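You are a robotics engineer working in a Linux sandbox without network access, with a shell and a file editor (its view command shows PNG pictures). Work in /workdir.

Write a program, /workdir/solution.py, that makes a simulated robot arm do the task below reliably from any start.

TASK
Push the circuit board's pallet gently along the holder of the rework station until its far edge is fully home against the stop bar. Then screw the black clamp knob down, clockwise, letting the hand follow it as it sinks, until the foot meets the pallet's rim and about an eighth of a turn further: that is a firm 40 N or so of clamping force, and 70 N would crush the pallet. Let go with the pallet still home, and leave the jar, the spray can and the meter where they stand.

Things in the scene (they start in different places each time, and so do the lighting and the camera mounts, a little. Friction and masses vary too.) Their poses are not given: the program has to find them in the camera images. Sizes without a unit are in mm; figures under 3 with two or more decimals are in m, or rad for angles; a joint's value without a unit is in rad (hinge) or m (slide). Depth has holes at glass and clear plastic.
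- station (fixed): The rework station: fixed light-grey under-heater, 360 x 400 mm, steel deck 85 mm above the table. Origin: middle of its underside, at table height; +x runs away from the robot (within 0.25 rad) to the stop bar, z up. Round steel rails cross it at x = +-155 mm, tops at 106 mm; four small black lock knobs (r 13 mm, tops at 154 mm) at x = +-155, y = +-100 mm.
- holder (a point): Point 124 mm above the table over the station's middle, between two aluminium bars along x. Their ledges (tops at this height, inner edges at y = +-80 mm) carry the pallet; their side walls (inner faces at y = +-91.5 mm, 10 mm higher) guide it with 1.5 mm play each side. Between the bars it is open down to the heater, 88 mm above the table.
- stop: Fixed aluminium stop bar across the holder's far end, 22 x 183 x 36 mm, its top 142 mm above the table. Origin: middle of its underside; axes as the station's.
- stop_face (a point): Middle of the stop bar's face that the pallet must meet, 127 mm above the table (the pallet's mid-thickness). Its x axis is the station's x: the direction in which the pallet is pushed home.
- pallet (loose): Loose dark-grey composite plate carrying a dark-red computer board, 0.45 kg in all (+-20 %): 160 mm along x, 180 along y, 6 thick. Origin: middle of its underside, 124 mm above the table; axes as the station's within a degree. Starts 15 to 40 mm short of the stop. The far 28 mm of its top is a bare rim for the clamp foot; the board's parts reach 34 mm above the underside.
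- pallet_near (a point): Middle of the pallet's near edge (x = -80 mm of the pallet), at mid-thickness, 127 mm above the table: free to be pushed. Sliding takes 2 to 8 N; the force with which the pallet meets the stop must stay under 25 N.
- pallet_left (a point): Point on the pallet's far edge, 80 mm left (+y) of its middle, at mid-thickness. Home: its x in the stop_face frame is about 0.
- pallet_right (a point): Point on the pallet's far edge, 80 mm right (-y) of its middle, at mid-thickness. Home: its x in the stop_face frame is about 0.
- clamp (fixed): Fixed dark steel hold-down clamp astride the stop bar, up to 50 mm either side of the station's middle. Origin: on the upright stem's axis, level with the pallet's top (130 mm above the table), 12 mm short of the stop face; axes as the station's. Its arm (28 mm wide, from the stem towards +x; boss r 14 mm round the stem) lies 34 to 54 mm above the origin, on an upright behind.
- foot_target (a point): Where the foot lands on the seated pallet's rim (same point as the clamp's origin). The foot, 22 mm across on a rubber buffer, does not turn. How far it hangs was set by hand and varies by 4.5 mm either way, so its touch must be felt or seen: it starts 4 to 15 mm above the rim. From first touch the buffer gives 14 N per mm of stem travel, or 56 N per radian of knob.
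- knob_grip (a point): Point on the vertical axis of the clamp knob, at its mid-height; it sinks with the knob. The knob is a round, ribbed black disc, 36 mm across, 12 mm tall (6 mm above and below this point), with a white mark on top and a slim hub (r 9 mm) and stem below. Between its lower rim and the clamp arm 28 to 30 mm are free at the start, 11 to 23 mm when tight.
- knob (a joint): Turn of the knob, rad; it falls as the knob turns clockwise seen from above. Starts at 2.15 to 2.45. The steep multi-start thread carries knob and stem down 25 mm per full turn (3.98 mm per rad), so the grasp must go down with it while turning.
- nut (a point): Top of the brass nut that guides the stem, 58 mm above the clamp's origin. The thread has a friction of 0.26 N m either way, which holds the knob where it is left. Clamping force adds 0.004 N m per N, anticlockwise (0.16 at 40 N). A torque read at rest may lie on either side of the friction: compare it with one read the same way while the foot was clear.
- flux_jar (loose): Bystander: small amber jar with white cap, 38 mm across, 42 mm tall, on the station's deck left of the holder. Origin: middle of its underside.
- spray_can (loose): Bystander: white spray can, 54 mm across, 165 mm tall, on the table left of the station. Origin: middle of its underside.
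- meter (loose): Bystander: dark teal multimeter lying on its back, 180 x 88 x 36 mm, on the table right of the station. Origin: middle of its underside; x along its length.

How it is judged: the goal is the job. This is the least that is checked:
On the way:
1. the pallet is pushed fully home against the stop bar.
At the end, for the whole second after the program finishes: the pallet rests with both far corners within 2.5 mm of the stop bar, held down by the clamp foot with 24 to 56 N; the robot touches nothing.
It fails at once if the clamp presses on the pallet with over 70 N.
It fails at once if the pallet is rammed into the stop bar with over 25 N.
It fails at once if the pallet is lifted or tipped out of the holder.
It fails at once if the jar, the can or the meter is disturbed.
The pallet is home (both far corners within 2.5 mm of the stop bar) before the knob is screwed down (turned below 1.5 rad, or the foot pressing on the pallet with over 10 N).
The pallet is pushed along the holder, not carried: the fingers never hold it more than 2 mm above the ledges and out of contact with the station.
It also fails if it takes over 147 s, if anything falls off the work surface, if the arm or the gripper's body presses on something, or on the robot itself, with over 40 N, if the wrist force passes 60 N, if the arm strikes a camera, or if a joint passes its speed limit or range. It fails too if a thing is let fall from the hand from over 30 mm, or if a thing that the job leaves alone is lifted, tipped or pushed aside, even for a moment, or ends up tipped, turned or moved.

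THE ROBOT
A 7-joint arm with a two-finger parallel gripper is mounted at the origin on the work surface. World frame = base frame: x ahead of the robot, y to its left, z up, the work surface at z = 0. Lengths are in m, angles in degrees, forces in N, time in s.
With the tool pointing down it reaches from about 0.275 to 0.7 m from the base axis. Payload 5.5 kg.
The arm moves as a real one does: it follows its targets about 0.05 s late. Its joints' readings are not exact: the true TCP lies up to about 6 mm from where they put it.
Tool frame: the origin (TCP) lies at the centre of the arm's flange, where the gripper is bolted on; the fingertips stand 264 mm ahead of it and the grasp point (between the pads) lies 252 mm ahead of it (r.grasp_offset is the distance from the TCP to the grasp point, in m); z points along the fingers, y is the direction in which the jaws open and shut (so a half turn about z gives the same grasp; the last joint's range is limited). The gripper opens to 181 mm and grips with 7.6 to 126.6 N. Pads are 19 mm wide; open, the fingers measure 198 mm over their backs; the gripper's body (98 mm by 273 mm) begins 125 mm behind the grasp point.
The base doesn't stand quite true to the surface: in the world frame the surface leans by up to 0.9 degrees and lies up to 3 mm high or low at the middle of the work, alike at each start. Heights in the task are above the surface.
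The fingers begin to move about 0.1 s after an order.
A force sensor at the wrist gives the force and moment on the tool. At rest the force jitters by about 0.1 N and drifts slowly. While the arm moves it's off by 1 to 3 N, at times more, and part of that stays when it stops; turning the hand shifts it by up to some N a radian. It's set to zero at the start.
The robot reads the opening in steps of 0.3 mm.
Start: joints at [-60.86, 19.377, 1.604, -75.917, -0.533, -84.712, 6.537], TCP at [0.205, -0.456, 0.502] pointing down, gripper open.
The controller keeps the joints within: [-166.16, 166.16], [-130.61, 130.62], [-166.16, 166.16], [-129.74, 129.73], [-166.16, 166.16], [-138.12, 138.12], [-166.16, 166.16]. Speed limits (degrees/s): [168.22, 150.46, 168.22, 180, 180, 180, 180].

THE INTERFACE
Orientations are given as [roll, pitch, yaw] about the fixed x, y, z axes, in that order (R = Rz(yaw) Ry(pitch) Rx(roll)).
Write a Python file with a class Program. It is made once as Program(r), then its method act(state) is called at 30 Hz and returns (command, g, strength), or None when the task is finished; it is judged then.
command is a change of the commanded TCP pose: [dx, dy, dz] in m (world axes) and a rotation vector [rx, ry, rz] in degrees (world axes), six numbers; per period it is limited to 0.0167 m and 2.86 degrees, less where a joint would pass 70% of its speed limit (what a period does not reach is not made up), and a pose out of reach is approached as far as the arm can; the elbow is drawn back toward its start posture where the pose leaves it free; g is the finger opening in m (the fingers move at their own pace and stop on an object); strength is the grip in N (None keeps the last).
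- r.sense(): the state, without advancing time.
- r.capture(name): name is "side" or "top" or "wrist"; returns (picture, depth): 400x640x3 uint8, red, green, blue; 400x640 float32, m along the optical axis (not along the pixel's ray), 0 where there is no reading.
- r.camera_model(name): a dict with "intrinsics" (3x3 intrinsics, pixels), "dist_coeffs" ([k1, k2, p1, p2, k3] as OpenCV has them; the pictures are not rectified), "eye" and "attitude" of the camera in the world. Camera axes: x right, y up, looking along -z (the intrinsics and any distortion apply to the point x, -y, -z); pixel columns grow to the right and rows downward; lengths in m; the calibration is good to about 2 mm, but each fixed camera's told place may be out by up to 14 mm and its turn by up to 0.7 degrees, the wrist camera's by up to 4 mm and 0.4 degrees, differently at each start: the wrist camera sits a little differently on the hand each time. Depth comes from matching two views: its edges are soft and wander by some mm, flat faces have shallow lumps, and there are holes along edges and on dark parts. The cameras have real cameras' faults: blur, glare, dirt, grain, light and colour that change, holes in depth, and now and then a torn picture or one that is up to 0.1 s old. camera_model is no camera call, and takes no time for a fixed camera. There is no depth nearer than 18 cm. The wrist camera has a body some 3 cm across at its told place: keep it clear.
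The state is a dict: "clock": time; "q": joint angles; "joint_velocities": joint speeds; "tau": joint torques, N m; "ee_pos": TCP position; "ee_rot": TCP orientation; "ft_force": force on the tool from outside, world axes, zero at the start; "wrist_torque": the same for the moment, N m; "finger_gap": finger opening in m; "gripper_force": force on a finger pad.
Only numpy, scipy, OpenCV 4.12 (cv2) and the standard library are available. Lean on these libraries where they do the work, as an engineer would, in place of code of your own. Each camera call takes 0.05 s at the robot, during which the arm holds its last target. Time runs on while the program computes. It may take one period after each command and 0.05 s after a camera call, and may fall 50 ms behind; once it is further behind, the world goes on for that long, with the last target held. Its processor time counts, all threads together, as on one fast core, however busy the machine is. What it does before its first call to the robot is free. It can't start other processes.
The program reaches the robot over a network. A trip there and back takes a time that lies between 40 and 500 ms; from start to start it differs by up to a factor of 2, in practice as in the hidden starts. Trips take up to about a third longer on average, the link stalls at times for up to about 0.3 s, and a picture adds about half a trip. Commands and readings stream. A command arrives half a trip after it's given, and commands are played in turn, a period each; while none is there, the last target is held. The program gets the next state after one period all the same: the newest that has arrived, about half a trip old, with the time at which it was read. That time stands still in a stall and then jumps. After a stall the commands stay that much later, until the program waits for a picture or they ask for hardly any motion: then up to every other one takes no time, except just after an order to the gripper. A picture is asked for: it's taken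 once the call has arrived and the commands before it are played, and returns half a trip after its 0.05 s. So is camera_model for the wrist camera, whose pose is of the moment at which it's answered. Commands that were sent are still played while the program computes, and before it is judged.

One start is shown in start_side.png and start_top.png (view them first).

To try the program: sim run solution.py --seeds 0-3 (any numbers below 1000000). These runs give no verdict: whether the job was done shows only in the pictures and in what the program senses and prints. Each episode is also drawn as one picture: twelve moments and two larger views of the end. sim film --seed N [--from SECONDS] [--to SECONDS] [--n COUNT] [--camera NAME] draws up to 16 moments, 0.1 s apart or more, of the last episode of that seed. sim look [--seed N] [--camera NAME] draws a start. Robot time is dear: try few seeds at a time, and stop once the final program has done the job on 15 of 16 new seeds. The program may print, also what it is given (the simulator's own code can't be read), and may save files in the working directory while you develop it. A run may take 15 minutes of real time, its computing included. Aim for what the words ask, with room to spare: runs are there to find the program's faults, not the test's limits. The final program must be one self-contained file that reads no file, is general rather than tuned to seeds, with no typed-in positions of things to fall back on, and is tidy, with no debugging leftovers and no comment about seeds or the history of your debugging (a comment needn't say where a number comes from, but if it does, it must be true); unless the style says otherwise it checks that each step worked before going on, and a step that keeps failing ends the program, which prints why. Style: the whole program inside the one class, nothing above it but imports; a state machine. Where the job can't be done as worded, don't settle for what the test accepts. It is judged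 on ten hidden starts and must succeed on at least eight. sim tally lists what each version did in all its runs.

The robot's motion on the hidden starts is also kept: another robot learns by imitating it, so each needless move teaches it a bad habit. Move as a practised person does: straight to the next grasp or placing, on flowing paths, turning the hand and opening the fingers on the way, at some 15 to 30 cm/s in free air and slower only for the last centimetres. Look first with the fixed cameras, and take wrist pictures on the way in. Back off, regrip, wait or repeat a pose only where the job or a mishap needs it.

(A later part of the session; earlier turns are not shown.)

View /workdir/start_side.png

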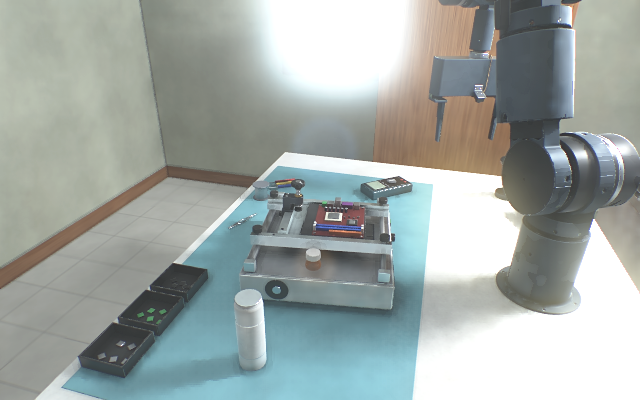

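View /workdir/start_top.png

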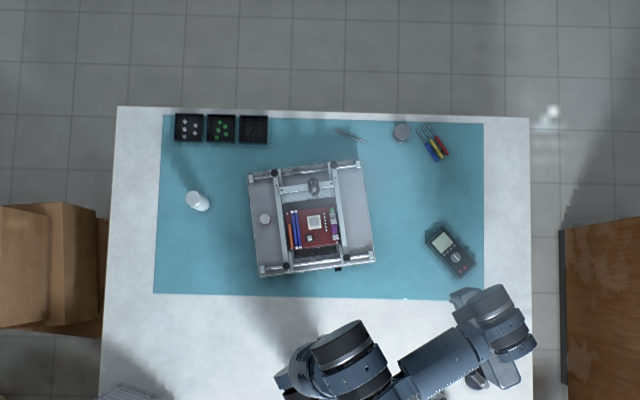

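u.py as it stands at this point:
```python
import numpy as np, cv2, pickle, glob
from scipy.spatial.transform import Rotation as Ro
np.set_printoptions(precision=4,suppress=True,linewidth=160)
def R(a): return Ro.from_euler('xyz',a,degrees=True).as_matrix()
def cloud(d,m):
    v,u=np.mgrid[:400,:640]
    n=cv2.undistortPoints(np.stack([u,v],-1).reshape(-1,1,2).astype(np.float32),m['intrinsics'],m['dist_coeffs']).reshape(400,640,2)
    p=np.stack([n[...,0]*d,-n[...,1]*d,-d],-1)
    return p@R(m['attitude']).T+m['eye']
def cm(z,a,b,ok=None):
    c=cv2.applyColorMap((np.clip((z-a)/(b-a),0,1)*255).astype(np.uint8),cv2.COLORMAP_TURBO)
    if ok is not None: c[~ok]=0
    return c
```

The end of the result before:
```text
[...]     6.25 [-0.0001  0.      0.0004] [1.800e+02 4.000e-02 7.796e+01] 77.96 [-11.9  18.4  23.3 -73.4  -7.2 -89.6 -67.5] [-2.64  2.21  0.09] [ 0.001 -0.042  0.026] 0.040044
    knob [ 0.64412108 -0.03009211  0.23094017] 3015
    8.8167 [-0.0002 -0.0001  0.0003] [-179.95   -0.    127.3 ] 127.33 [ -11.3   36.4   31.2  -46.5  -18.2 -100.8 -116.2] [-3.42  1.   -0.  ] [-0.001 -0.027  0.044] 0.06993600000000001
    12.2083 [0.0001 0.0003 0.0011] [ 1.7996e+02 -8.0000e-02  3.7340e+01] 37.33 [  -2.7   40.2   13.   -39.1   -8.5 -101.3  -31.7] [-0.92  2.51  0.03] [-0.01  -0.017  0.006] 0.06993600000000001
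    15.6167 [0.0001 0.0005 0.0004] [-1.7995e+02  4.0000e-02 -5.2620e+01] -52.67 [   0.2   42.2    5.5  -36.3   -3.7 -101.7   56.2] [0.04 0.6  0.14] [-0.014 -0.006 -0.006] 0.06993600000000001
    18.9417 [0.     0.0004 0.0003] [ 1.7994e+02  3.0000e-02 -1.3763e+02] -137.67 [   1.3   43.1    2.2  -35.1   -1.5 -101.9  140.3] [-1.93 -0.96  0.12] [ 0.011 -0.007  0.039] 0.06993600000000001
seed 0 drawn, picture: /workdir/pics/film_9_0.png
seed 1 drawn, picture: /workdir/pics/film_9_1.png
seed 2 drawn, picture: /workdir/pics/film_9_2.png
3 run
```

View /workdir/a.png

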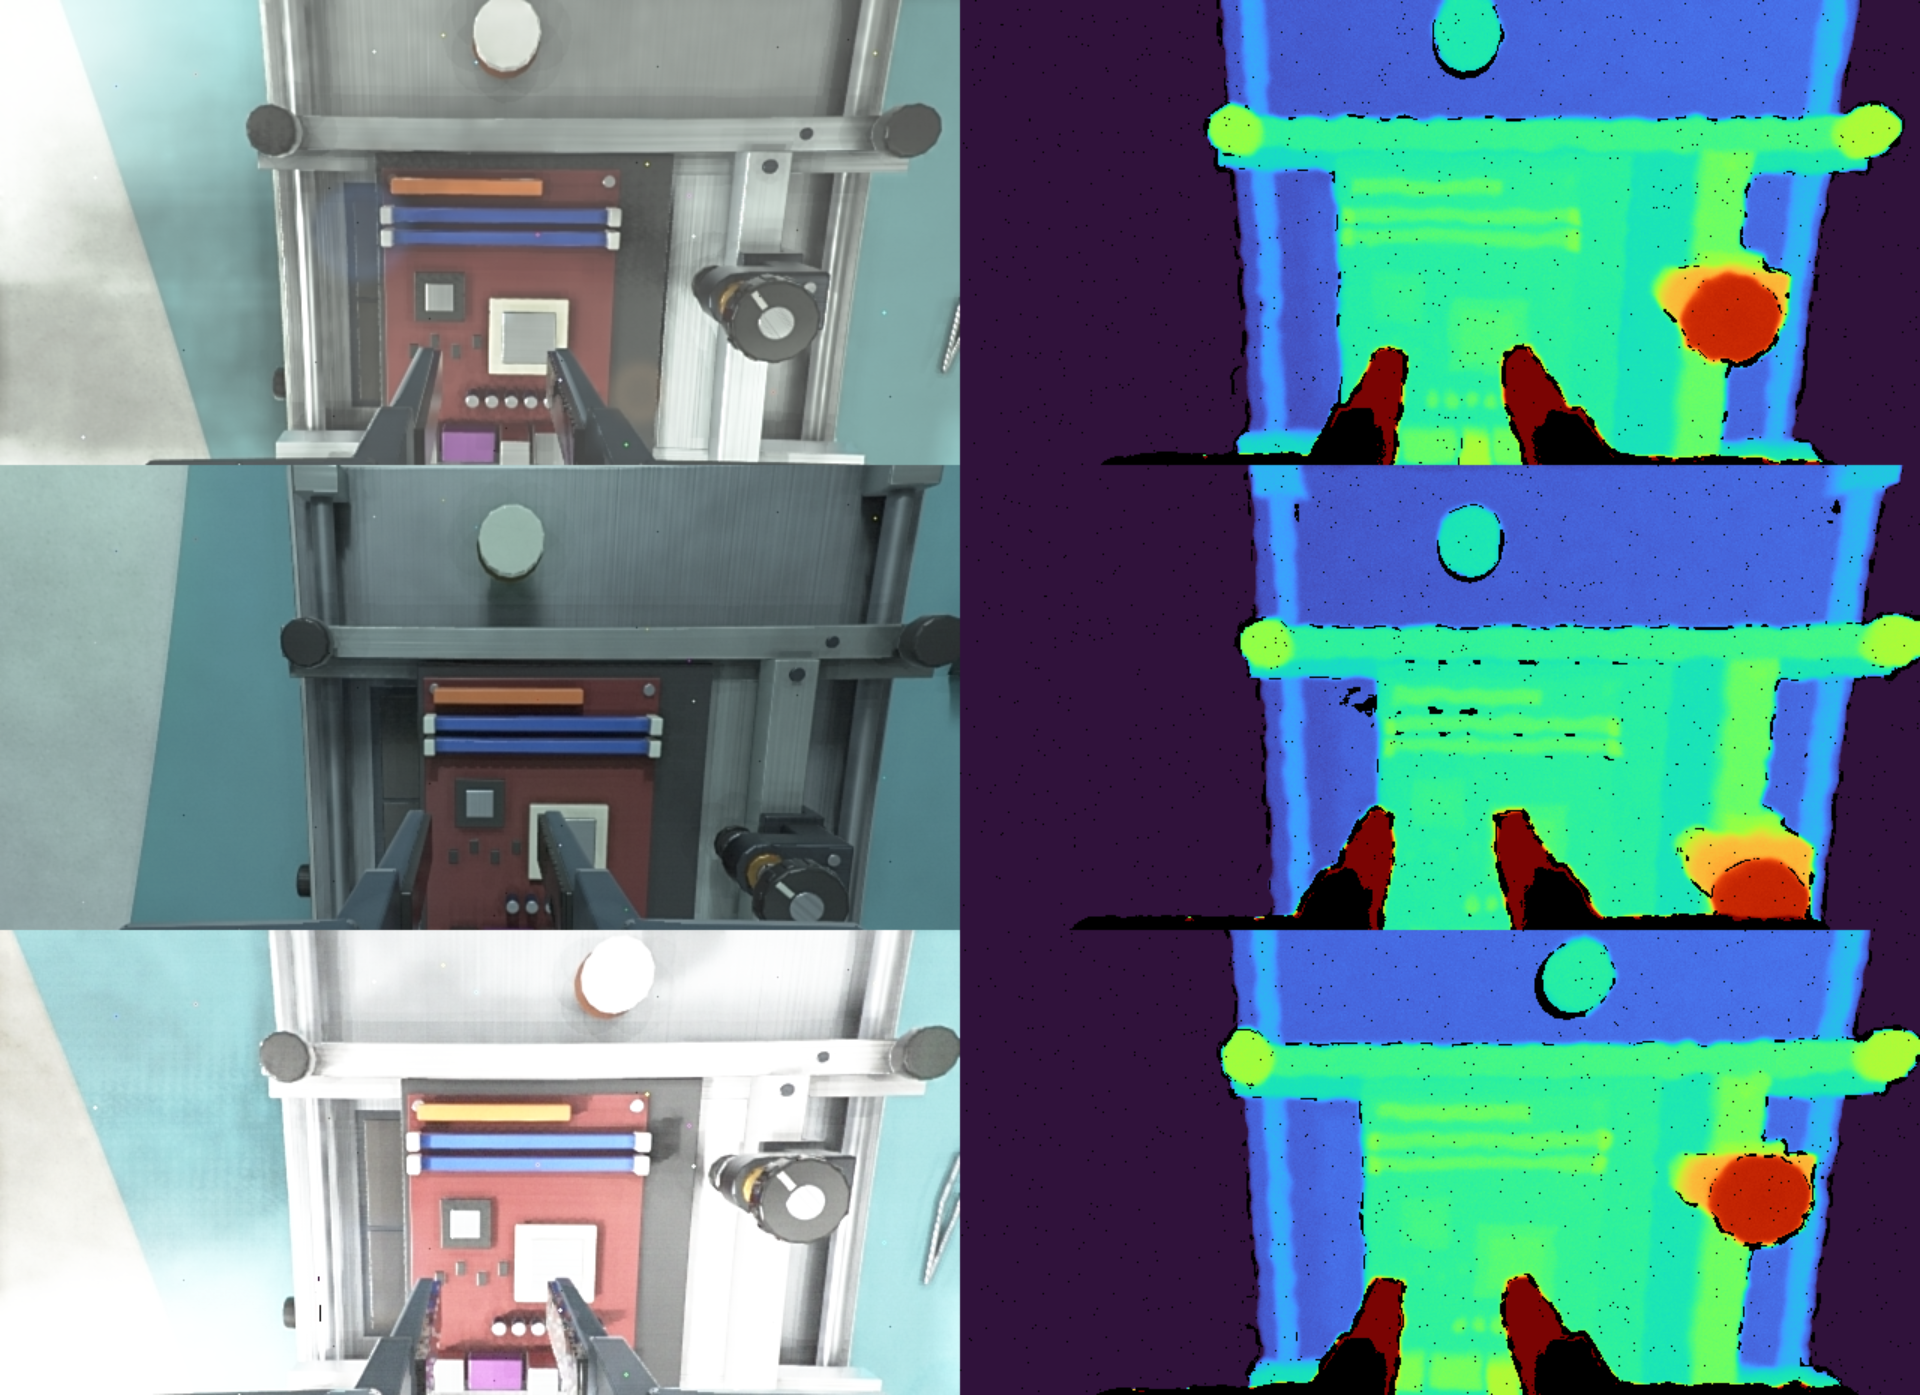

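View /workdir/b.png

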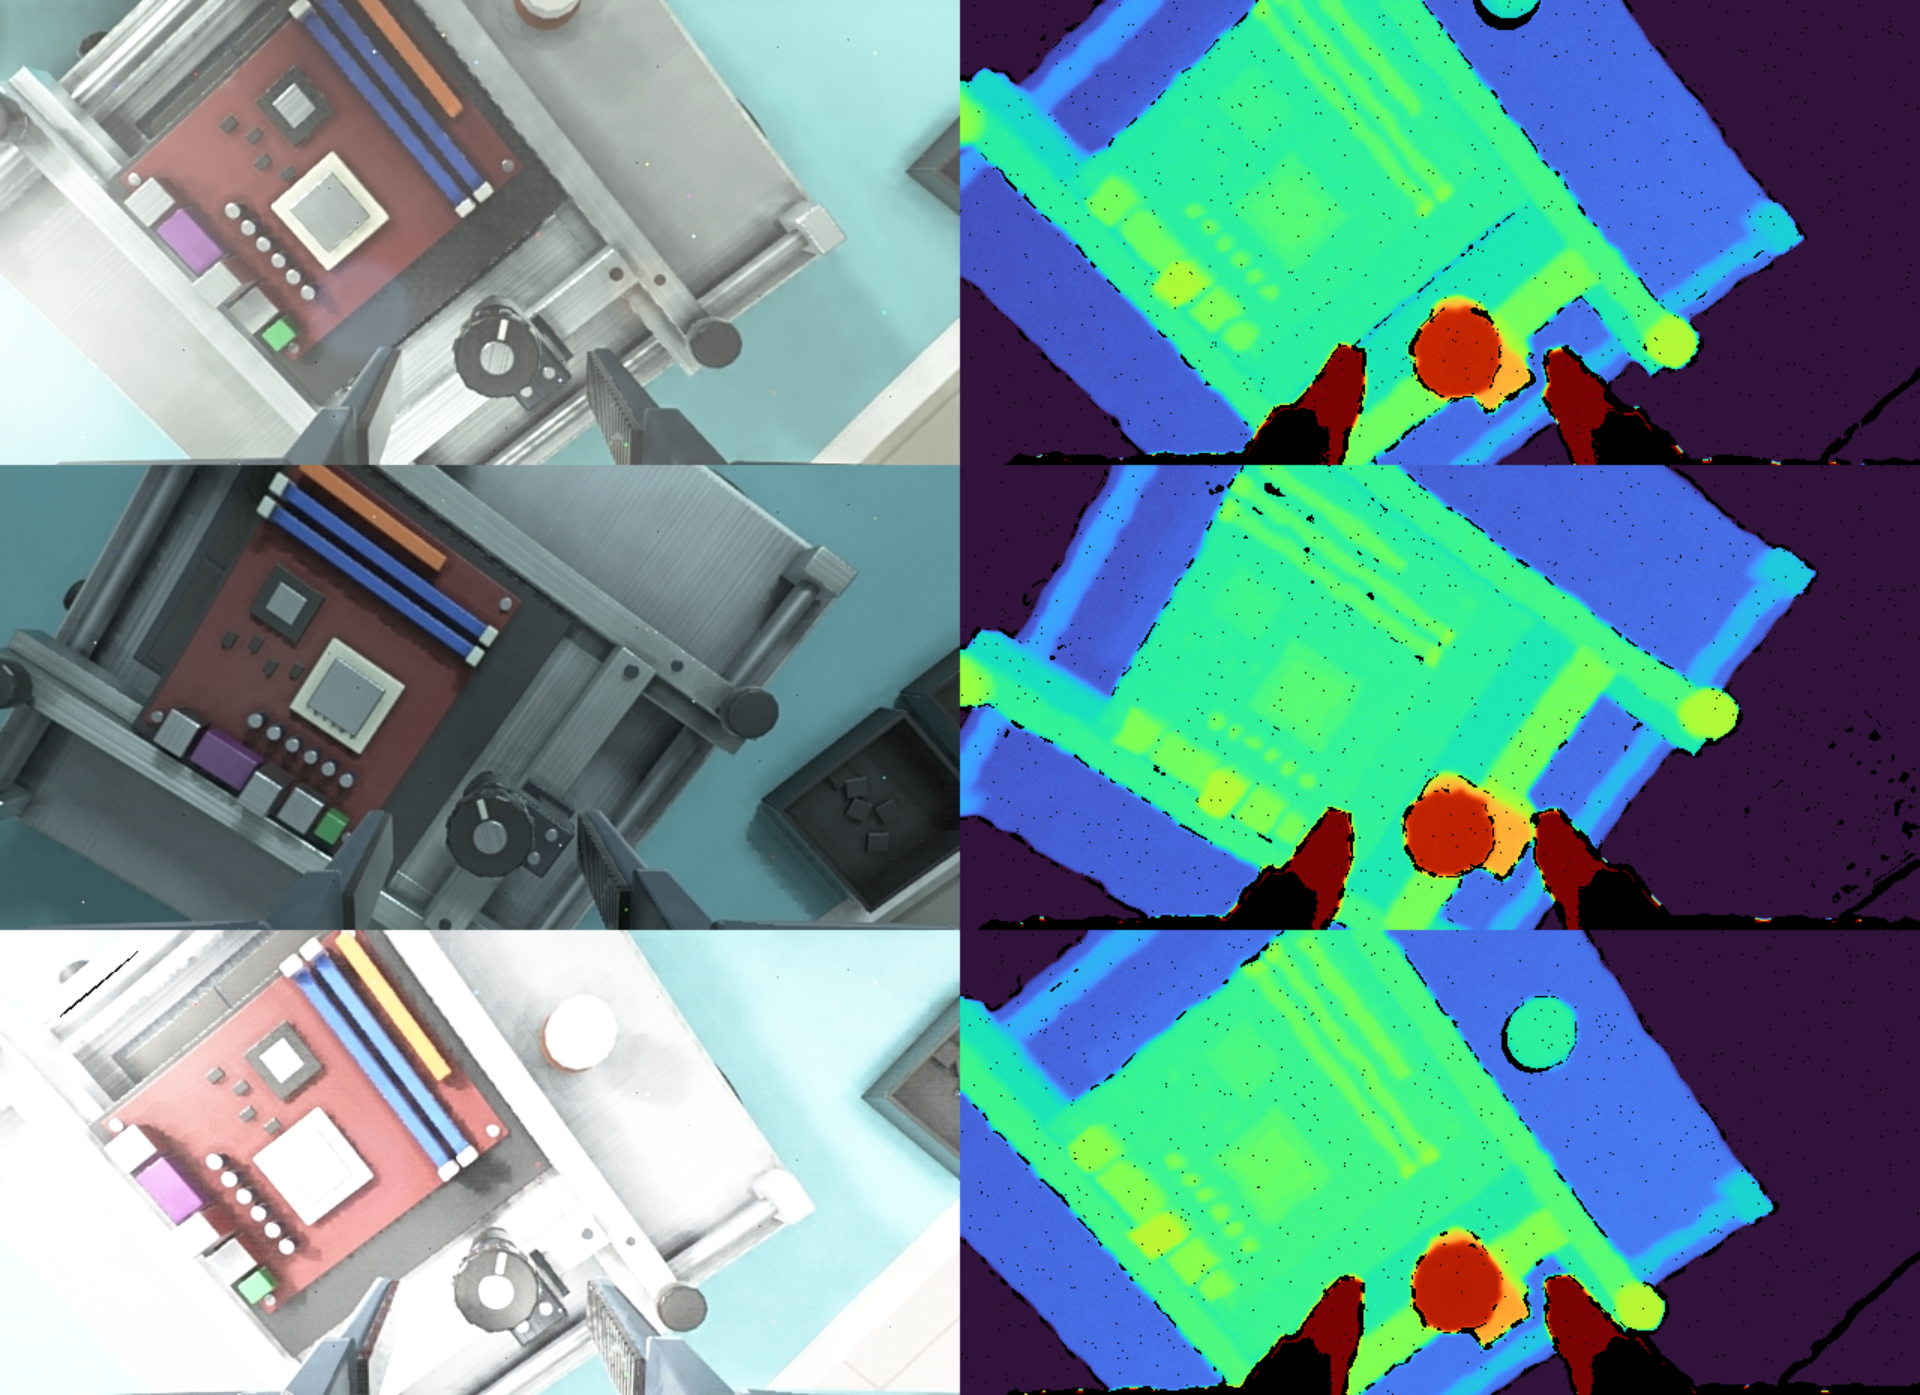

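```bash
cd /workdir; cat > v3.py <<'E'
from u import *
from scipy import ndimage as ni
import time
def proj(Q,t,Rc,m):
    c=(Q-t)@Rc; x=c[...,0]/-c[...,2]; y=c[...,1]/c[...,2]; k=1+m['dist_coeffs'][0]*(x*x+y*y);K=m['intrinsics']
    return K[0,0]*x*k+K[0,2],K[1,1]*y*k+K[1,2]
def cal(im,d,m,st):
    Rt=R(st['ee_rot']);t=Rt.T@(m['eye']-st['ee_pos']);Rc=Rt.T@R(m['attitude'])
    g=st['finger_gap']/2; pts=[];nr=[]
    for s in(-1,1):
        for x in np.linspace(-.008,.008,10): pts.append([x,s*g,.264]);nr.append([0,0,.0016])
        for z in np.linspace(.225,.262,12): pts.append([-.0095,s*g,z]);nr.append([-.0007,0,0])
    pts=np.array(pts);nr=np.array(nr)
    G=np.log(cv2.GaussianBlur(im.astype(np.float32).mean(2),(0,0),.7)+10)
    best=np.zeros(3)
    for step,n in((.001,7),(.0002,5)):
        o=best+step*np.mgrid[-n:n+1,-n:n+1,-n:n+1].reshape(3,-1).T
        f=lambda p:ni.map_coordinates(G,proj(p-o[:,None],t,Rc,m)[::-1],order=1)
        sc=(f(pts+nr)-f(pts-nr)).mean(1);best=o[sc.argmax()]
    Q=(cloud(d,m)-st['ee_pos'])@Rt+best
    ys=[np.median(Q[(d>0)&(abs(Q[...,0])<.005)&(abs(Q[...,2]-.24)<.015)&(Q[...,1]*s>0)][:,1]) for s in(-1,1)]
    print('cal',best*1e3,sc.max(),np.array(ys)*1e3);return best
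for f in sorted(glob.glob('d/p0*')):
    o=pickle.load(open(f,'rb'));cal(*o['wrist'],o['st'])
for f in sorted(glob.glob('d/p1*')):
    o=pickle.load(open(f,'rb'));b=cal(*o[1]);A=[];Y=[];Y2=[]
    for i in range(2,7):
        im,d,m,st=o[i];Rt=R(st['ee_rot']);P=cloud(d,m)+Rt@b
        k=(d>0)&(abs(P[...,2]-.228)<.012);k=ni.binary_opening(ni.binary_fill_holes(k),iterations=4);l,n=ni.label(k);k=l==1+np.argmax(np.bincount(l.ravel())[1:])
        z=np.median(P[k&(d>0)][:,2]);e=m['eye']+Rt@b;ray=cloud(np.ones_like(d),m)-m['eye'];F=e+ray*((z-e[2])/ray[...,2:])
        c=F[k].mean(0);g=im.mean(2);rr=np.linalg.norm(F-c,axis=-1)
        w=(rr<.012)&(g>(np.median(g[rr<.004])+np.median(g[(rr>.01)&(rr<.015)]))/2)
        w=cv2.morphologyEx(ni.binary_fill_holes(w).astype(np.uint8),cv2.MORPH_OPEN,cv2.getStructuringElement(cv2.MORPH_ELLIPSE,(15,15)))>0
        c2=F[w].mean(0);print(c*1e3,c2*1e3,rr[k].mean()*1500,np.linalg.norm(F[w]-c2,axis=1).mean()*1500)
        if i>2:A.append(np.c_[np.eye(2),Rt[:2,:2]]);Y.append(c[:2]);Y2.append(c2[:2])
    for y in(Y,Y2):
        s=np.linalg.lstsq(np.vstack(A),np.hstack(y),rcond=None)[0];print(' fit',s*1e3,(np.vstack(A)@s-np.hstack(y))*1e3)
    im,d,m,st=o[2];Rt=R(st['ee_rot']);P=cloud(d,m)+Rt@b
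    S=(P-[s[0],s[1],0])@R([0,0,st['ee_rot'][2]-90]);S=S[d>0]
    kk=S[(abs(S[:,2]-.159)<.006)&(S[:,0]<-.19)&(S[:,1]>0)];lk=np.median(kk,0);print('lock',lk)
    sel=S[abs(S[:,1]-(lk[1]-.035))<.004];print(' '.join('%d:%.0f'%(x,1e3*np.median(sel[abs(sel[:,0]-x/1e3)<.001][:,2])) for x in range(-250,60,2) if (abs(sel[:,0]-x/1e3)<.001).any()))
    sel=S[abs(S[:,0]-(lk[0]+.025))<.004];print(' '.join('%d:%.0f'%(x,1e3*np.median(sel[abs(sel[:,1]-lk[1]+.1-x/1e3)<.001][:,2])) for x in range(70,130,2) if (abs(sel[:,1]-lk[1]+.1-x/1e3)<.001).any()))
E
python3 v3.py
```

```text
cal [ 0.  -0.8  3.4] 0.44040594 [-90.3039  90.711 ]
cal [ 2.8 -1.6  0.6] 0.2765052 [-90.3949  90.2964]
cal [ 2.2 -1.6  2.6] 0.36097622 [-90.1178  90.2739]
cal [1.8 1.8 1.8] 0.45282075 [-90.6461  90.1892]
cal [-1.  -1.  -1.6] 0.36159348 [-90.8635  90.0471]
cal [-3.  -1.8  0.4] 0.5007696 [-90.1741  89.9899]
cal [ 2.8 -1.6  0.6] 0.27651566 [-90.6174  89.9578]
[642.9126 -27.1356 230.4381] [644.6586 -29.5871 230.4381] 18.453098814785367 6.745766828948985
[644.3701 -28.2296 231.6566] [645.1026 -30.0358 231.6566] 17.844197907298007 6.815823507865935
[646.0777 -29.067  229.8261] [644.0808 -30.1766 229.8261] 17.479488072344967 6.925801521054525
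[646.1605 -31.3155 234.4538] [644.3834 -29.7526 234.4538] 17.915541243838256 6.930332134401303
[643.3876 -30.5684 230.5418] [644.281  -29.1545 230.5418] 17.935622671456947 6.8920591804956555
 fit [644.9798 -29.7642   1.6384   0.2597] [-0.1765 -0.0738  0.3623  0.0901 -0.3925  0.0917  0.2067 -0.1081]
 fit [644.4718 -29.7823  -0.3733   0.2673] [-0.192   0.1186  0.2562 -0.0446 -0.3507  0.1048  0.2864 -0.1787]
lock [-0.2234  0.0802  0.1559]
-250:72 -248:79 -246:81 -244:86 -242:86 -240:87 -238:88 -236:90 -234:94 -232:98 -230:103 -228:106 -226:107 -224:108 -222:107 -220:97 -218:87 -216:87 -214:87 -212:87 -210:87 -208:87 -206:87 -204:88 -202:88 -200:89 -198:89 -196:90 -194:90 -192:90 -190:90 -188:93 -186:98 -184:106 -182:114 -180:123 -178:128 -176:133 -174:135 -172:135 -170:137 -168:136 -166:136 -164:135 -162:136 -160:136 -158:137 -156:136 -154:136 -152:136 -150:136 -148:136 -146:136 -144:136 -142:137 -140:136 -138:136 -136:137 -134:136 -132:137 -130:137 -128:137 -126:137 -124:137 -122:137 -120:137 -118:137 -116:137 -114:137 -112:137 -110:137 -108:137 -106:136 -104:137 -102:137 -100:137 -98:137 -96:138 -94:137 -92:137 -90:137 -88:137 -86:137 -84:136 -82:137 -80:137 -78:137 -76:137 -74:138 -72:137 -70:137 -68:137 -66:137 -64:137 -62:137 -60:137 -58:137 -56:137 -54:138 -52:138 -50:138 -48:136 -46:135 -44:135 -42:135 -40:135 -38:135 -36:135 -34:135 -32:136 -30:136 -28:136 -26:136 -24:136 -22:136 -20:134 -18:132 -16:130 -14:130 -12:130 -10:130 -8:130 -6:130 -4:130 -2:130 0:130 2:130 4:130 6:130 8:131 10:131 12:131 14:140 16:148 18:148 20:148 22:148 24:148 26:149 28:149 30:149 32:148 34:147 36:144 40:135 48:119 54:105 56:104 58:99
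70:88 72:88 74:87 76:87 78:88 80:95 82:119 84:126 86:126 88:126 90:128 92:135 94:137 96:137 98:137 100:137 102:137 104:137 106:134 108:124 110:112 112:95 114:88 116:88 118:88 120:88 122:88 124:88 126:88 128:88
cal [1.8 1.8 2. ] 0.4551449 [-91.0219  90.3571]
[652.7391  82.6524 229.9156] [656.4969  77.4883 229.9156] 16.326873781780986 6.0926822440889294
[656.2434  76.66   231.7722] [657.8085  75.6153 231.7722] 17.682692400242 6.869814763412806
[657.9111  76.4612 230.858 ] [656.3246  74.9435 230.858 ] 17.682124608459937 6.6898262197324
[658.9803  76.1812 229.9094] [657.15    77.6043 229.9094] 17.650094437336026 6.839298110731093
[654.5237  75.4538 231.8123] [655.0456  77.1967 231.8123] 17.67862474276336 6.984172246908967
 fit [656.8937  76.2092   1.3151   0.1155] [-0.2317  0.5315 -0.0364  0.6316 -1.2022 -0.9523  1.4703 -0.2108]
 fit [656.5992  76.3368  -0.6914   0.3745] [-0.4484  0.523   0.0773  0.6322 -1.3122 -1.0708  1.6833 -0.0843]
lock [-0.2258  0.1081  0.1543]
-250:76 -248:80 -246:83 -244:85 -242:85 -240:85 -238:86 -236:87 -234:91 -232:95 -230:100 -228:105 -226:106 -224:106 -222:103 -220:87 -218:85 -216:85 -214:85 -212:85 -210:85 -208:86 -206:87 -204:87 -202:87 -200:88 -198:88 -196:89 -194:89 -192:88 -190:89 -188:89 -186:88 -184:88 -182:89 -180:88 -178:98 -174:121 -172:129 -170:132 -168:133 -166:134 -164:135 -162:135 -160:136 -158:134 -156:135 -154:134 -152:137 -150:136 -148:136 -146:135 -144:136 -142:135 -140:135 -138:135 -136:135 -134:134 -132:135 -130:135 -128:136 -126:136 -124:136 -122:137 -120:136 -118:135 -116:135 -114:135 -112:136 -110:135 -108:136 -106:135 -104:136 -102:137 -100:137 -98:137 -96:137 -94:137 -92:136 -90:136 -88:136 -86:135 -84:136 -82:135 -80:135 -78:135 -76:136 -74:135 -72:135 -70:135 -68:134 -66:135 -64:135 -62:135 -60:135 -58:135 -56:135 -54:136 -52:136 -50:136 -48:136 -46:136 -44:136 -42:135 -40:134 -38:134 -36:134 -34:134 -32:134 -30:134 -28:134 -26:134 -24:134 -22:134 -20:134 -18:134 -16:134 -14:133 -12:131 -10:129 -8:128 -6:128 -4:128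 -2:128 0:128 2:128 4:128 6:128 8:128 10:128 12:128 14:129 16:139 18:146 20:146 22:146 24:146 26:147 28:146 30:146 32:147 34:146 36:143 38:141 40:137 42:133 46:127 48:122 50:119 54:110 56:108
70:87 72:87 74:87 76:90 78:97 80:113 82:120 84:124 86:124 88:125 90:126 92:132 94:135 96:135 98:135 100:135 102:135 104:135 106:134 108:122 110:92 112:86 114:85 116:85 118:86 120:85 122:86 124:85 126:86 128:86
cal [ 2.2 -1.6  2.6] 0.36144105 [-90.2112  90.1862]
[669.5357 -15.7825 230.1652] [671.6244 -17.8439 230.1652] 18.15038350562682 7.0485136729849485
[671.2659 -17.7662 232.9075] [672.1379 -19.6479 232.9075] 17.860765720248253 7.1892912055808775
[672.9512 -19.4495 230.7525] [670.703  -21.1829 230.7525] 17.363002290516807 6.999044366309617
[674.6889 -19.0056 235.0856] [672.4591 -17.5873 235.0856] 17.74471729905732 6.8801388249692526
[670.1214 -20.1781 230.1913] [671.1622 -18.5927 230.1913] 17.57210872623293 6.93674823630648
 fit [672.2335 -19.0783   1.4307  -0.1289] [-0.0226 -0.2714  0.3229  1.3614 -1.4632 -1.1115  1.1629  0.0215]
 fit [671.6292 -19.2661  -0.8633   0.0505] [ 0.0674 -0.2631  0.2814  1.3406 -1.4073 -1.035   1.0585 -0.0426]
lock [-0.2256  0.061   0.1569]
-250:80 -248:83 -246:87 -244:88 -242:88 -240:89 -238:93 -236:98 -234:100 -232:105 -230:108 -228:109 -226:108 -224:107 -222:98 -220:88 -218:88 -216:88 -214:88 -212:88 -210:88 -208:89 -206:89 -204:90 -202:90 -200:91 -198:92 -196:91 -194:91 -192:91 -190:91 -188:91 -186:91 -184:91 -182:92 -180:94 -178:101 -176:111 -174:121 -172:131 -170:135 -168:136 -166:140 -164:137 -162:137 -160:136 -158:137 -156:136 -154:137 -152:136 -150:137 -148:137 -146:138 -144:138 -142:137 -140:138 -138:138 -136:138 -134:138 -132:138 -130:138 -128:137 -126:137 -124:137 -122:137 -120:137 -118:137 -116:138 -114:138 -112:138 -110:138 -108:138 -106:138 -104:137 -102:138 -100:137 -98:138 -96:137 -94:138 -92:137 -90:138 -88:137 -86:139 -84:138 -82:138 -80:137 -78:138 -76:137 -74:138 -72:137 -70:139 -68:137 -66:138 -64:137 -62:138 -60:137 -58:139 -56:137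 -54:138 -52:137 -50:139 -48:145 -46:145 -44:141 -42:138 -40:136 -38:135 -36:135 -34:135 -32:135 -30:135 -28:135 -26:135 -24:135 -22:136 -20:135 -18:136 -16:135 -14:133 -12:132 -10:130 -8:130 -6:130 -4:130 -2:130 0:130 2:130 4:129 6:129 8:130 10:129 12:137 14:147 16:147 18:147 20:148 22:147 24:148 26:148 28:148 30:148 32:146 34:144 36:140 38:138 40:132 42:130 44:126 46:121 48:119 50:116 52:111 54:107 56:104 58:100
70:90 72:90 74:89 76:89 78:95 80:111 82:124 84:127 86:127 88:127 90:128 92:131 94:136 96:137 98:138 100:138 102:138 104:138 106:135 108:125 110:104 112:95 114:90 116:89 118:89 120:89 122:90 124:89 126:89 128:89
```

```bash
cd /workdir; cat > solution.py <<'E'
import cv2
import numpy as np
from scipy import ndimage
from scipy.interpolate import BSpline
from scipy.optimize import least_squares
from scipy.spatial.transform import Rotation
from scipy.special import expit


class Program:
    """Pushes the pallet home and screws the clamp down on it."""

    class Failed(Exception):
        """A step did not work; the message says why."""

    DT = 1 / 30
    UP = np.array([0.0, 0.0, 1.0])
    TRIES = 3

    # Hand, m
    TIP = 0.264
    PAD_HALF_WIDTH = 0.0095
    FINGER_THICKNESS = 0.0085

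    # Station frame, m
    STOP_X = 0.080
    KNOB_TO_STOP = 0.012
    KNOB_TOP = 0.226
    KNOB_RADIUS = 0.018
    PALLET_LENGTH = 0.160
    PALLET_TOP = 0.130
    PUSH_HEIGHT = 0.118

    # Clamp
    LEAD = 0.025 / (2 * np.pi)

    def __init__(self, r):
        self.r = r
        self.state = "survey"
        self.steps = self.survey()
        self.now = None
        self.tip = self.yaw = None
        self.opening, self.strength = 0.181, 10.0
        self.free_air = []
        self.in_free_air = True

    def act(self, state):
        self.now = state
        if self.in_free_air:
            self.free_air.append(np.r_[self.yaw_terms(), state["ft_force"], state["wrist_torque"]])
        while self.state is not None:
            try:
                return next(self.steps)
            except StopIteration as finished:
                self.state = finished.value
            except self.Failed as why:
                print(f"Giving up in state '{self.state}': {why}")
                self.state = None if self.state == "release" else "release"
            if self.state is not None:
                self.steps = getattr(self, self.state)()
        return None

    # ---------------------------------------------------------------- states

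    def survey(self):
        self.tip, self.yaw = self.measured_tip(), self.now["ee_rot"][2]
        self.retry(self.find_station)
        self.retry(self.calibrate_wrist_camera)
        yield from self.hold(1)
        return "approach"

    def approach(self):
        self.opening = 0.02
        view = self.world([-0.085, -0.023, 0.30])
        yield from self.glide([view], self.heading() + 90, 0.30)
        yield from self.hold(4)
        self.retry(self.measure_station)
        return "push"

    def push(self):
        along = self.axes[:, 0]
        home = self.STOP_X - self.PALLET_LENGTH - self.opening / 2 - self.FINGER_THICKNESS
        touch = home - self.gap
        z = self.PUSH_HEIGHT
        way = [[touch - 0.02, 0, 0.23], [touch - 0.015, 0, z + 0.02], [touch - 0.013, 0, z], [touch - 0.006, 0, z]]
        yield from self.glide(self.world(way), self.yaw, 0.22)
        yield from self.hold(20)
        self.in_free_air = False
        zero = self.now["ft_force"].copy()
        while True:
            x = self.local(self.tip)[0]
            f = -(self.now["ft_force"] - zero) @ along
            if f > 14 or x > home + 0.005:
                break
            yield self.step(along * self.DT * (0.02 if x < home - 0.005 else 0.0015))
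        print("push end", x - home, f, self.now["finger_gap"])
        yield from self.hold(15)
        return "reach_knob"

    def reach_knob(self):
        back = self.tip - 0.008 * self.axes[:, 0]
        over = self.knob + 0.012 * self.UP
        way = [back, back + 0.07 * self.UP, np.r_[(back[:2] * 0.7 + over[:2] * 0.3), over[2] + 0.012], over]
        yaw = np.degrees(np.arctan2(over[1], over[0])) + 135
        for command in self.glide(way, yaw, 0.25, turn_from=0.15):
            if self.local(self.tip)[2] > 0.17:
                self.opening = 0.06
            self.in_free_air = self.local(self.measured_tip())[2] > 0.17
            yield command
        self.in_free_air = True
        yield from self.hold(4)
        self.retry(self.measure_clamp)
        return "grasp"

    def grasp(self):
        yield from self.glide([self.knob - 0.017 * self.UP], self.yaw, 0.1)
        yield from self.hold(20)
        self.in_free_air = False
        data = np.array(self.free_air)
        self.bias = np.linalg.lstsq(data[:, :3], data[:, 3:], rcond=None)[0]
        self.bias[0] += (data[-5:, 3:] - data[-5:, :3] @ self.bias).mean(0)
        self.opening, self.strength = 0.02, 12.0
        for k in range(90):
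            if k == 50:
                self.strength = 60.0
            yield self.step(self.wrench()[:3] * 4e-5 * self.DT)
        return "screw"

    def screw(self):
        start = self.yaw
        log = []
        while start - self.yaw < 275:
            w = self.wrench()
            log.append((start - self.now["ee_rot"][2], w[5] + self.LEAD * w[2]))
            a, m = np.array(log).T
            if a[-1] > 45 and m[-5:].mean() - np.median(m[a > 15]) > 0.10:
                break
            if np.linalg.norm(w[:3]) > 40:
                raise self.Failed("force")
            turn = -20 * self.DT
            yield self.step(w[:3] * 4e-5 * self.DT + self.LEAD * np.radians(turn) * self.UP, turn)
        yield from self.hold(25)
        return "release"

    def release(self):
        self.opening = 0.06
        yield from self.hold(20)
        yield from self.glide([self.tip + 0.04 * self.UP], self.yaw, 0.15)
        yield from self.hold(4)
        self.retry(self.measure_clamp)
        return None

    # ---------------------------------------------------------------- motion

    def step(self, shift, turn=0.0):
        """One period's command: shift the fingertips (m) and turn about the vertical (degrees)."""
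        self.tip = self.tip + shift
        self.yaw += turn
        return np.r_[shift, 0.0, 0.0, turn], self.opening, self.strength

    def hold(self, periods):
        for _ in range(periods):
            yield self.step(np.zeros(3))

    def glide(self, corners, yaw, speed, end_speed=0.0, turn_from=0.0):
        """Move on a smooth curve that rounds the corners and ends at the last one."""
        points = np.vstack([self.tip, corners])
        degree = min(2, len(points) - 1)
        knots = np.r_[[0] * degree, np.linspace(0, 1, len(points) - degree + 1), [1] * degree]
        curve = BSpline(knots, points, degree)
        u = (1 - np.cos(np.linspace(0, np.pi, 200))) / 2
        s = np.r_[0, np.cumsum(np.linalg.norm(np.diff(curve(u), axis=0), axis=1))]
        turn = yaw - self.yaw
        speed = min(speed, 75 * s[-1] * (1 - turn_from) / max(abs(turn), 1e-6))
        v = np.minimum(speed, np.sqrt(np.minimum(2 * 0.5 * s, end_speed ** 2 + 2 * 0.35 * (s[-1] - s))))
        t = np.r_[0, np.cumsum(2 * np.diff(s) / (v[1:] + v[:-1]))]
        yaws = self.yaw + turn * np.clip((s / s[-1] - turn_from) / (1 - turn_from), 0, 1)
        for moment in np.linspace(0, t[-1], int(t[-1] / self.DT) + 2)[1:]:
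            yield self.step(curve(np.interp(moment, t, u)) - self.tip, np.interp(moment, t, yaws) - self.yaw)

    # --------------------------------------------------- frames and readings

    @staticmethod
    def matrix(angles):
        return Rotation.from_euler("xyz", angles, degrees=True).as_matrix()

    def world(self, points):
        return np.asarray(points) @ self.axes.T + self.origin

    def local(self, points):
        return (points - self.origin) @ self.axes

    def heading(self):
        return np.degrees(np.arctan2(self.axes[1, 0], self.axes[0, 0]))

    def measured_tip(self):
        return self.now["ee_pos"] + self.TIP * self.matrix(self.now["ee_rot"])[:, 2]

    def yaw_terms(self):
        yaw = np.radians(self.now["ee_rot"][2])
        return np.array([1.0, np.cos(yaw), np.sin(yaw)])

    def wrench(self):
        return np.r_[self.now["ft_force"], self.now["wrist_torque"]] - self.yaw_terms() @ self.bias

    # ---------------------------------------------------------------- vision

    def retry(self, look):
        """Take a measurement, with a fresh picture if one was unusable."""
        for tries_left in reversed(range(self.TRIES)):
            try:
                return look()
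            except self.Failed:
                if not tries_left:
                    raise

    @staticmethod
    def pixel_rays(model):
        """Each pixel's ray in camera axes, scaled to unit depth."""
        pixels = np.mgrid[:640, :400].T.reshape(-1, 1, 2).astype(np.float32)
        flat = cv2.undistortPoints(pixels, model["intrinsics"], model["dist_coeffs"]).reshape(400, 640, 2)
        return np.dstack([flat[..., 0], -flat[..., 1], -np.ones((400, 640))])

    def sample(self, picture, points):
        """Values of a wrist picture at points given in camera axes."""
        (fx, _, cx), (_, fy, cy), _ = self.lens["intrinsics"]
        x, y = -points[..., 0] / points[..., 2], points[..., 1] / points[..., 2]
        stretch = 1 + self.lens["dist_coeffs"][0] * (x * x + y * y)
        return ndimage.map_coordinates(picture, [fy * y * stretch + cy, fx * x * stretch + cx], order=1, mode="nearest")

    @staticmethod
    def brightness(picture):
        return np.log(cv2.GaussianBlur(cv2.cvtColor(picture, cv2.COLOR_RGB2GRAY).astype(np.float32), (0, 0), 0.7) + 10)

    def largest_blob(self, mask, size, name):
        mask = cv2.morphologyEx(mask.astype(np.uint8), cv2.MORPH_CLOSE, np.ones((3, 3)))
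        mask = cv2.morphologyEx(mask, cv2.MORPH_OPEN, np.ones((size, size)))
        count, labels, stats, _ = cv2.connectedComponentsWithStats(mask)
        if count < 2:
            raise self.Failed(f"the {name} is not in the picture")
        return labels == 1 + np.argmax(stats[1:, cv2.CC_STAT_AREA])

    def find_station(self):
        """Rough station frame from its outline in the top camera's depth."""
        _, depth = self.r.capture("top")
        model = self.r.camera_model("top")
        cloud = (self.pixel_rays(model) * depth[..., None]) @ self.matrix(model["attitude"]).T + model["eye"]
        x, y, z = cloud.transpose(2, 0, 1)
        ahead = (depth > 0) & (x > 0.2) & (x < 0.9) & (abs(y) < 0.5)
        height = z - np.median(z[ahead])
        for band in (0.04, 0.015, 0.015):
            table = cloud[ahead & (abs(height) < band)][::7]
            a, b, c = np.linalg.lstsq(np.c_[table[:, :2], np.ones(len(table))], table[:, 2], rcond=None)[0]
            height = z - (a * x + b * y + c)
        raised = ahead & (height > 0.045) & (height < 0.27)
        outline = cloud[self.largest_blob(raised, 7, "station") & raised][:, :2]
        middle, sides, angle = cv2.minAreaRect(outline.astype(np.float32))
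        if not 0.33 < min(sides) <= max(sides) < 0.45:
            raise self.Failed("nothing of the station's size stands on the table")
        self.origin, self.axes = np.r_[middle, 0.0], self.matrix([0, 0, (angle + 45) % 90 - 45])

    def calibrate_wrist_camera(self):
        """Shift the camera's told mount until the pads' edges fall where the picture shows them."""
        picture, _ = self.r.capture("wrist")
        self.lens = self.r.camera_model("wrist")
        self.rays = self.pixel_rays(self.lens)
        hand = self.matrix(self.now["ee_rot"])
        self.mount = (self.lens["eye"] - self.now["ee_pos"]) @ hand
        self.mount_axes = hand.T @ self.matrix(self.lens["attitude"])
        jaws = np.array([-0.5, 0.5]) * self.now["finger_gap"]
        ends = [[x, y, self.TIP] for y in jaws for x in np.linspace(-0.008, 0.008, 8)]
        sides = [[-self.PAD_HALF_WIDTH, y, self.TIP - z] for y in jaws for z in np.linspace(0.002, 0.04, 10)]
        edges = np.array(ends + sides)
        outward = np.array([[0, 0, 0.0016]] * len(ends) + [[-0.0007, 0, 0]] * len(sides))
        grey = self.brightness(picture)
        for pitch, n in ((0.001, 7), (0.00025, 3)):
            mounts = self.mount + pitch * (np.indices([2 * n + 1] * 3).reshape(3, -1).T - n)
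            outside, inside = (self.sample(grey, (edges + side - mounts[:, None]) @ self.mount_axes)
                               for side in (outward, -outward))
            contrast = (outside - inside).mean(axis=1)
            self.mount = mounts[contrast.argmax()]
        if contrast.max() < 0.08:
            raise self.Failed("the wrist camera does not show the fingertips")

    def wrist_view(self):
        """A wrist picture as world points, their validity, and brightness as a function of place."""
        picture, depth = self.r.capture("wrist")
        self.now = self.r.sense()
        hand = self.matrix(self.now["ee_rot"])
        eye, axes = self.now["ee_pos"] + hand @ self.mount, hand @ self.mount_axes
        cloud = (self.rays * depth[..., None]) @ axes.T + eye
        grey = self.brightness(picture)
        return cloud, depth > 0, lambda points: self.sample(grey, (points - eye) @ axes)

    def find_knob(self, cloud, valid, shade):
        """Middle of the knob's top: its disc in depth, then the bright hub in the picture."""
        x, y, z = self.local(cloud).transpose(2, 0, 1)
        near = valid & (abs(x - self.STOP_X + self.KNOB_TO_STOP) < 0.07) & (abs(y) < 0.11)
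        near &= (z > self.KNOB_TOP - 0.028) & (z < self.KNOB_TOP + 0.016)
        if self.knob is not None:
            near &= np.hypot(cloud[..., 0] - self.knob[0], cloud[..., 1] - self.knob[1]) < 0.024
        top = cloud[self.largest_blob(near, 5, "knob") & near]
        level = np.median(top[:, 2])
        top = top[abs(top[:, 2] - level) < 0.004]
        if len(top) < 400:
            raise self.Failed("too little of the knob is seen")
        rough = np.r_[np.percentile(top[:, :2], [3, 97], axis=0).mean(axis=0), np.median(top[:, 2])]
        centres = rough + 0.00025 * np.mgrid[-20:21, -20:21, :1].reshape(3, -1).T
        angles = np.linspace(0, 2 * np.pi, 24, endpoint=False)
        ring = np.c_[np.cos(angles), np.sin(angles), 0 * angles]
        contrast = (shade(centres[:, None] + 0.006 * ring) - shade(centres[:, None] + 0.008 * ring)).mean(axis=1)
        print("knob", centres[contrast.argmax()], centres[contrast.argmax()] - rough, contrast.max())
        return centres[contrast.argmax()] if contrast.max() > 0.1 else rough

    def station_height(self, x, y):
        """The station's top surface with softened edges, as the depth camera sees it."""
        def inside(distance):
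            return expit(distance / 0.001)

        across = abs(y)
        deck = 0.086 * inside(0.18 - abs(x)) * inside(0.2 - across)
        parts = [0.020 * inside(0.005 - abs(abs(x) - 0.155)) * inside(0.2 - across),  # rails
                 0.038 * inside(0.165 - abs(x)) * inside(0.015 - abs(across - 0.095)),  # ledges
                 0.048 * inside(0.165 - abs(x)) * inside(0.0085 - abs(across - 0.1)),  # side walls
                 0.068 * inside(0.013 - np.hypot(abs(x) - 0.155, across - 0.1)),  # lock knobs
                 0.056 * inside(0.011 - abs(x - self.STOP_X - 0.011)) * inside(0.0915 - across),  # stop bar
                 0.046 * inside(x + 0.108) * inside(self.STOP_X + 0.01 - x) * inside(0.1 - across)]  # pallet
        return deck + np.max(parts, axis=0)

    def measure_station(self):
        """Fit the station's frame to a wrist picture; find the knob and the pallet."""
        cloud, valid, shade = self.wrist_view()
        self.knob = None
        self.knob = self.find_knob(cloud, valid, shade)
        self.anchor_to_knob()
        points = self.local(cloud[::5, ::5][valid[::5, ::5]])
        points = points[(abs(points[:, 0]) < 0.17) & (abs(points[:, 1]) < 0.15) & (abs(points[:, 2] - 0.12) < 0.045)]

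        def misfit(pose):
            x, y, z = ((points - pose[:3]) @ Rotation.from_rotvec(pose[3:]).as_matrix()).T
            return z - self.station_height(x, y)

        guesses = [np.array([0, y, 0, 0, 0, 0]) for y in np.arange(-0.05, 0.051, 0.004)]
        guess = min(guesses, key=lambda pose: abs(misfit(pose)).mean())
        fit = least_squares(lambda change: misfit(guess + change), np.zeros(6), loss="soft_l1", f_scale=0.002,
                            x_scale=[0.003] * 3 + [0.02] * 3, max_nfev=12)
        print("fit", guess + fit.x, np.mean(abs(fit.fun) < 0.005), len(points))
        if np.mean(abs(fit.fun) < 0.005) < 0.55:
            raise self.Failed("the wrist picture does not match the station's shape")
        pose = guess + fit.x
        self.origin, self.axes = self.world(pose[:3]), self.axes @ Rotation.from_rotvec(pose[3:]).as_matrix()
        print("knob local", self.local(self.knob))
        self.anchor_to_knob()
        self.gap = self.pallet_gap(shade)

    def measure_clamp(self):
        cloud, valid, shade = self.wrist_view()
        knob = self.find_knob(cloud, valid, shade)
        self.origin = self.origin + np.r_[(knob - self.knob)[:2], 0.0]
        self.knob = knob
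        self.gap = self.pallet_gap(shade)

    def anchor_to_knob(self):
        """Slide the station frame along x so that the stop face lies its known way behind the knob."""
        self.origin = self.world([self.local(self.knob)[0] + self.KNOB_TO_STOP - self.STOP_X, 0, 0])

    def pallet_gap(self, shade):
        """Distance from the stop face to where the pallet's dark rim ends on bright aluminium."""
        gaps = np.arange(0.048, -0.007, -0.00025)
        lanes = np.arange(-0.076, 0.077, 0.004)
        lanes = lanes[abs(lanes - self.local(self.knob)[1]) > 0.02]
        x, y = np.meshgrid(self.STOP_X - gaps, lanes)
        strips = shade(self.world(np.dstack([x, y, np.full_like(x, self.PALLET_TOP)])))
        rise = np.clip(ndimage.gaussian_filter1d(strips, 3, axis=1, order=1), 0, None).mean(axis=0)
        print("gap", gaps[rise.argmax()], rise.max(), np.median(rise))
        return gaps[rise.argmax()]
E
cat > wrap.py <<'E'


import pickle as _p, time as _t
np.set_printoptions(precision=4,suppress=True,linewidth=160)
_Base=Program
class _R:
    def __init__(s,r): s.r=r; s.pics=[]; s.models={}
    def sense(s): return s.r.sense()
    def camera_model(s,n): s.models[n]=s.r.camera_model(n); return s.models[n]
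    def capture(s,n):
        o=s.r.capture(n); s.pics.append((n,o,s.r.sense())); return o
class Program(_Base):
    def __init__(s,r): super().__init__(_R(r)); s._log=[]
    def act(s,st):
        o=super().act(st)
        s._log.append(dict(st,state=s.state,tip=s.tip.copy(),yaw=s.yaw,g=s.opening,free=s.in_free_air))
        if o is None:
            n='d/r_%d.pkl'%(_t.time_ns()//1000%10**11); print(n)
            _p.dump(dict(log=s._log,pics=s.r.pics,models=s.r.models,v={k:v for k,v in s.__dict__.items() if isinstance(v,(np.ndarray,float)) and k!='rays'}),open(n,'wb'))
        return o
E
cat > go.sh <<'E'
cat solution.py wrap.py > dev.py; sim run dev.py --seeds $1
E
cat > off.py <<'E'
from u import *
import solution,time
for f in sorted(glob.glob('d/p1*')):
    o=pickle.load(open(f,'rb'))
    class F:
        i=-1
        def capture(s,n): s.i+=1; return o[s.i][:2]
        def camera_model(s,n): return o[s.i][2]
        def sense(s): return o[s.i][3]
    p=solution.Program(F());p.now=o[0][3]
    for fn in(p.find_station,p.calibrate_wrist_camera,p.measure_station,p.measure_clamp):
        t=time.process_time();fn();print('   ',fn.__name__,round(time.process_time()-t,3),p.origin,p.heading())
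E
OMP_NUM_THREADS=1 python3 off.py
```

```text
    find_station 0.055 [ 0.5869 -0.0284  0.    ] -11.818962097167969
    calibrate_wrist_camera 0.036 [ 0.5869 -0.0284  0.    ] -11.818962097167969
knob [ 0.6444 -0.0297  0.2305] [ 0.0015 -0.002   0.    ] 0.576052
fit [-0.0009 -0.0095  0.0044  0.0032 -0.0136 -0.0114] 0.7171767028627838 4052
knob local [0.0717 0.0215 0.225 ]
gap 0.031499999999999986 0.0451496 0.0012511258
    measure_station 0.077 [ 0.5765 -0.0359  0.0045] -12.475581749049416
knob [ 0.6452 -0.0301  0.2317] [ 0.0005 -0.0015  0.    ] 0.55696577
gap 0.029999999999999985 0.031012367 0.0031427871
    measure_clamp 0.024 [ 0.5773 -0.0364  0.0045] -12.475581749049416
    find_station 0.037 [0.5742 0.1008 0.    ] 11.950698852539062
    calibrate_wrist_camera 0.038 [0.5742 0.1008 0.    ] 11.950698852539062
knob [0.6571 0.0774 0.2306] [ 0.0025 -0.005   0.    ] 0.3057028
fit [-0.0009 -0.0349  0.0037 -0.0063 -0.0145  0.0065] 0.7595505617977528 4005
knob local [ 0.0722 -0.0071  0.2258]
gap 0.026999999999999982 0.04399325 0.001334745
    measure_station 0.08 [0.5927 0.0691 0.0038] 12.328403613737102
knob [0.6579 0.0754 0.2324] [ 0.0015 -0.0005  0.    ] 0.6339981
gap 0.02549999999999998 0.045824207 0.0011307474
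    measure_clamp 0.023 [0.5935 0.0671 0.0038] 12.328403613737102
    find_station 0.038 [ 0.6005 -0.0338  0.    ] -14.248100280761717
    calibrate_wrist_camera 0.032 [ 0.6005 -0.0338  0.    ] -14.248100280761717
knob [ 0.6713 -0.0176  0.2307] [ 0.0012 -0.0015  0.    ] 0.43630877
fit [-0.0015 -0.0066  0.0047  0.0044 -0.0062  0.0017] 0.7425179322285431 4043
knob local [0.071  0.0405 0.2254]
gap 0.026749999999999982 0.03707233 0.0004081261
    measure_station 0.068 [ 0.5971 -0.0397  0.0047] -14.151102805705822
knob [ 0.6722 -0.0194  0.2334] [ 0.0008 -0.0015  0.    ] 0.3004086
gap 0.02524999999999998 0.021799758 0.0029391998
    measure_clamp 0.019 [ 0.5979 -0.0415  0.0047] -14.151102805705822
```

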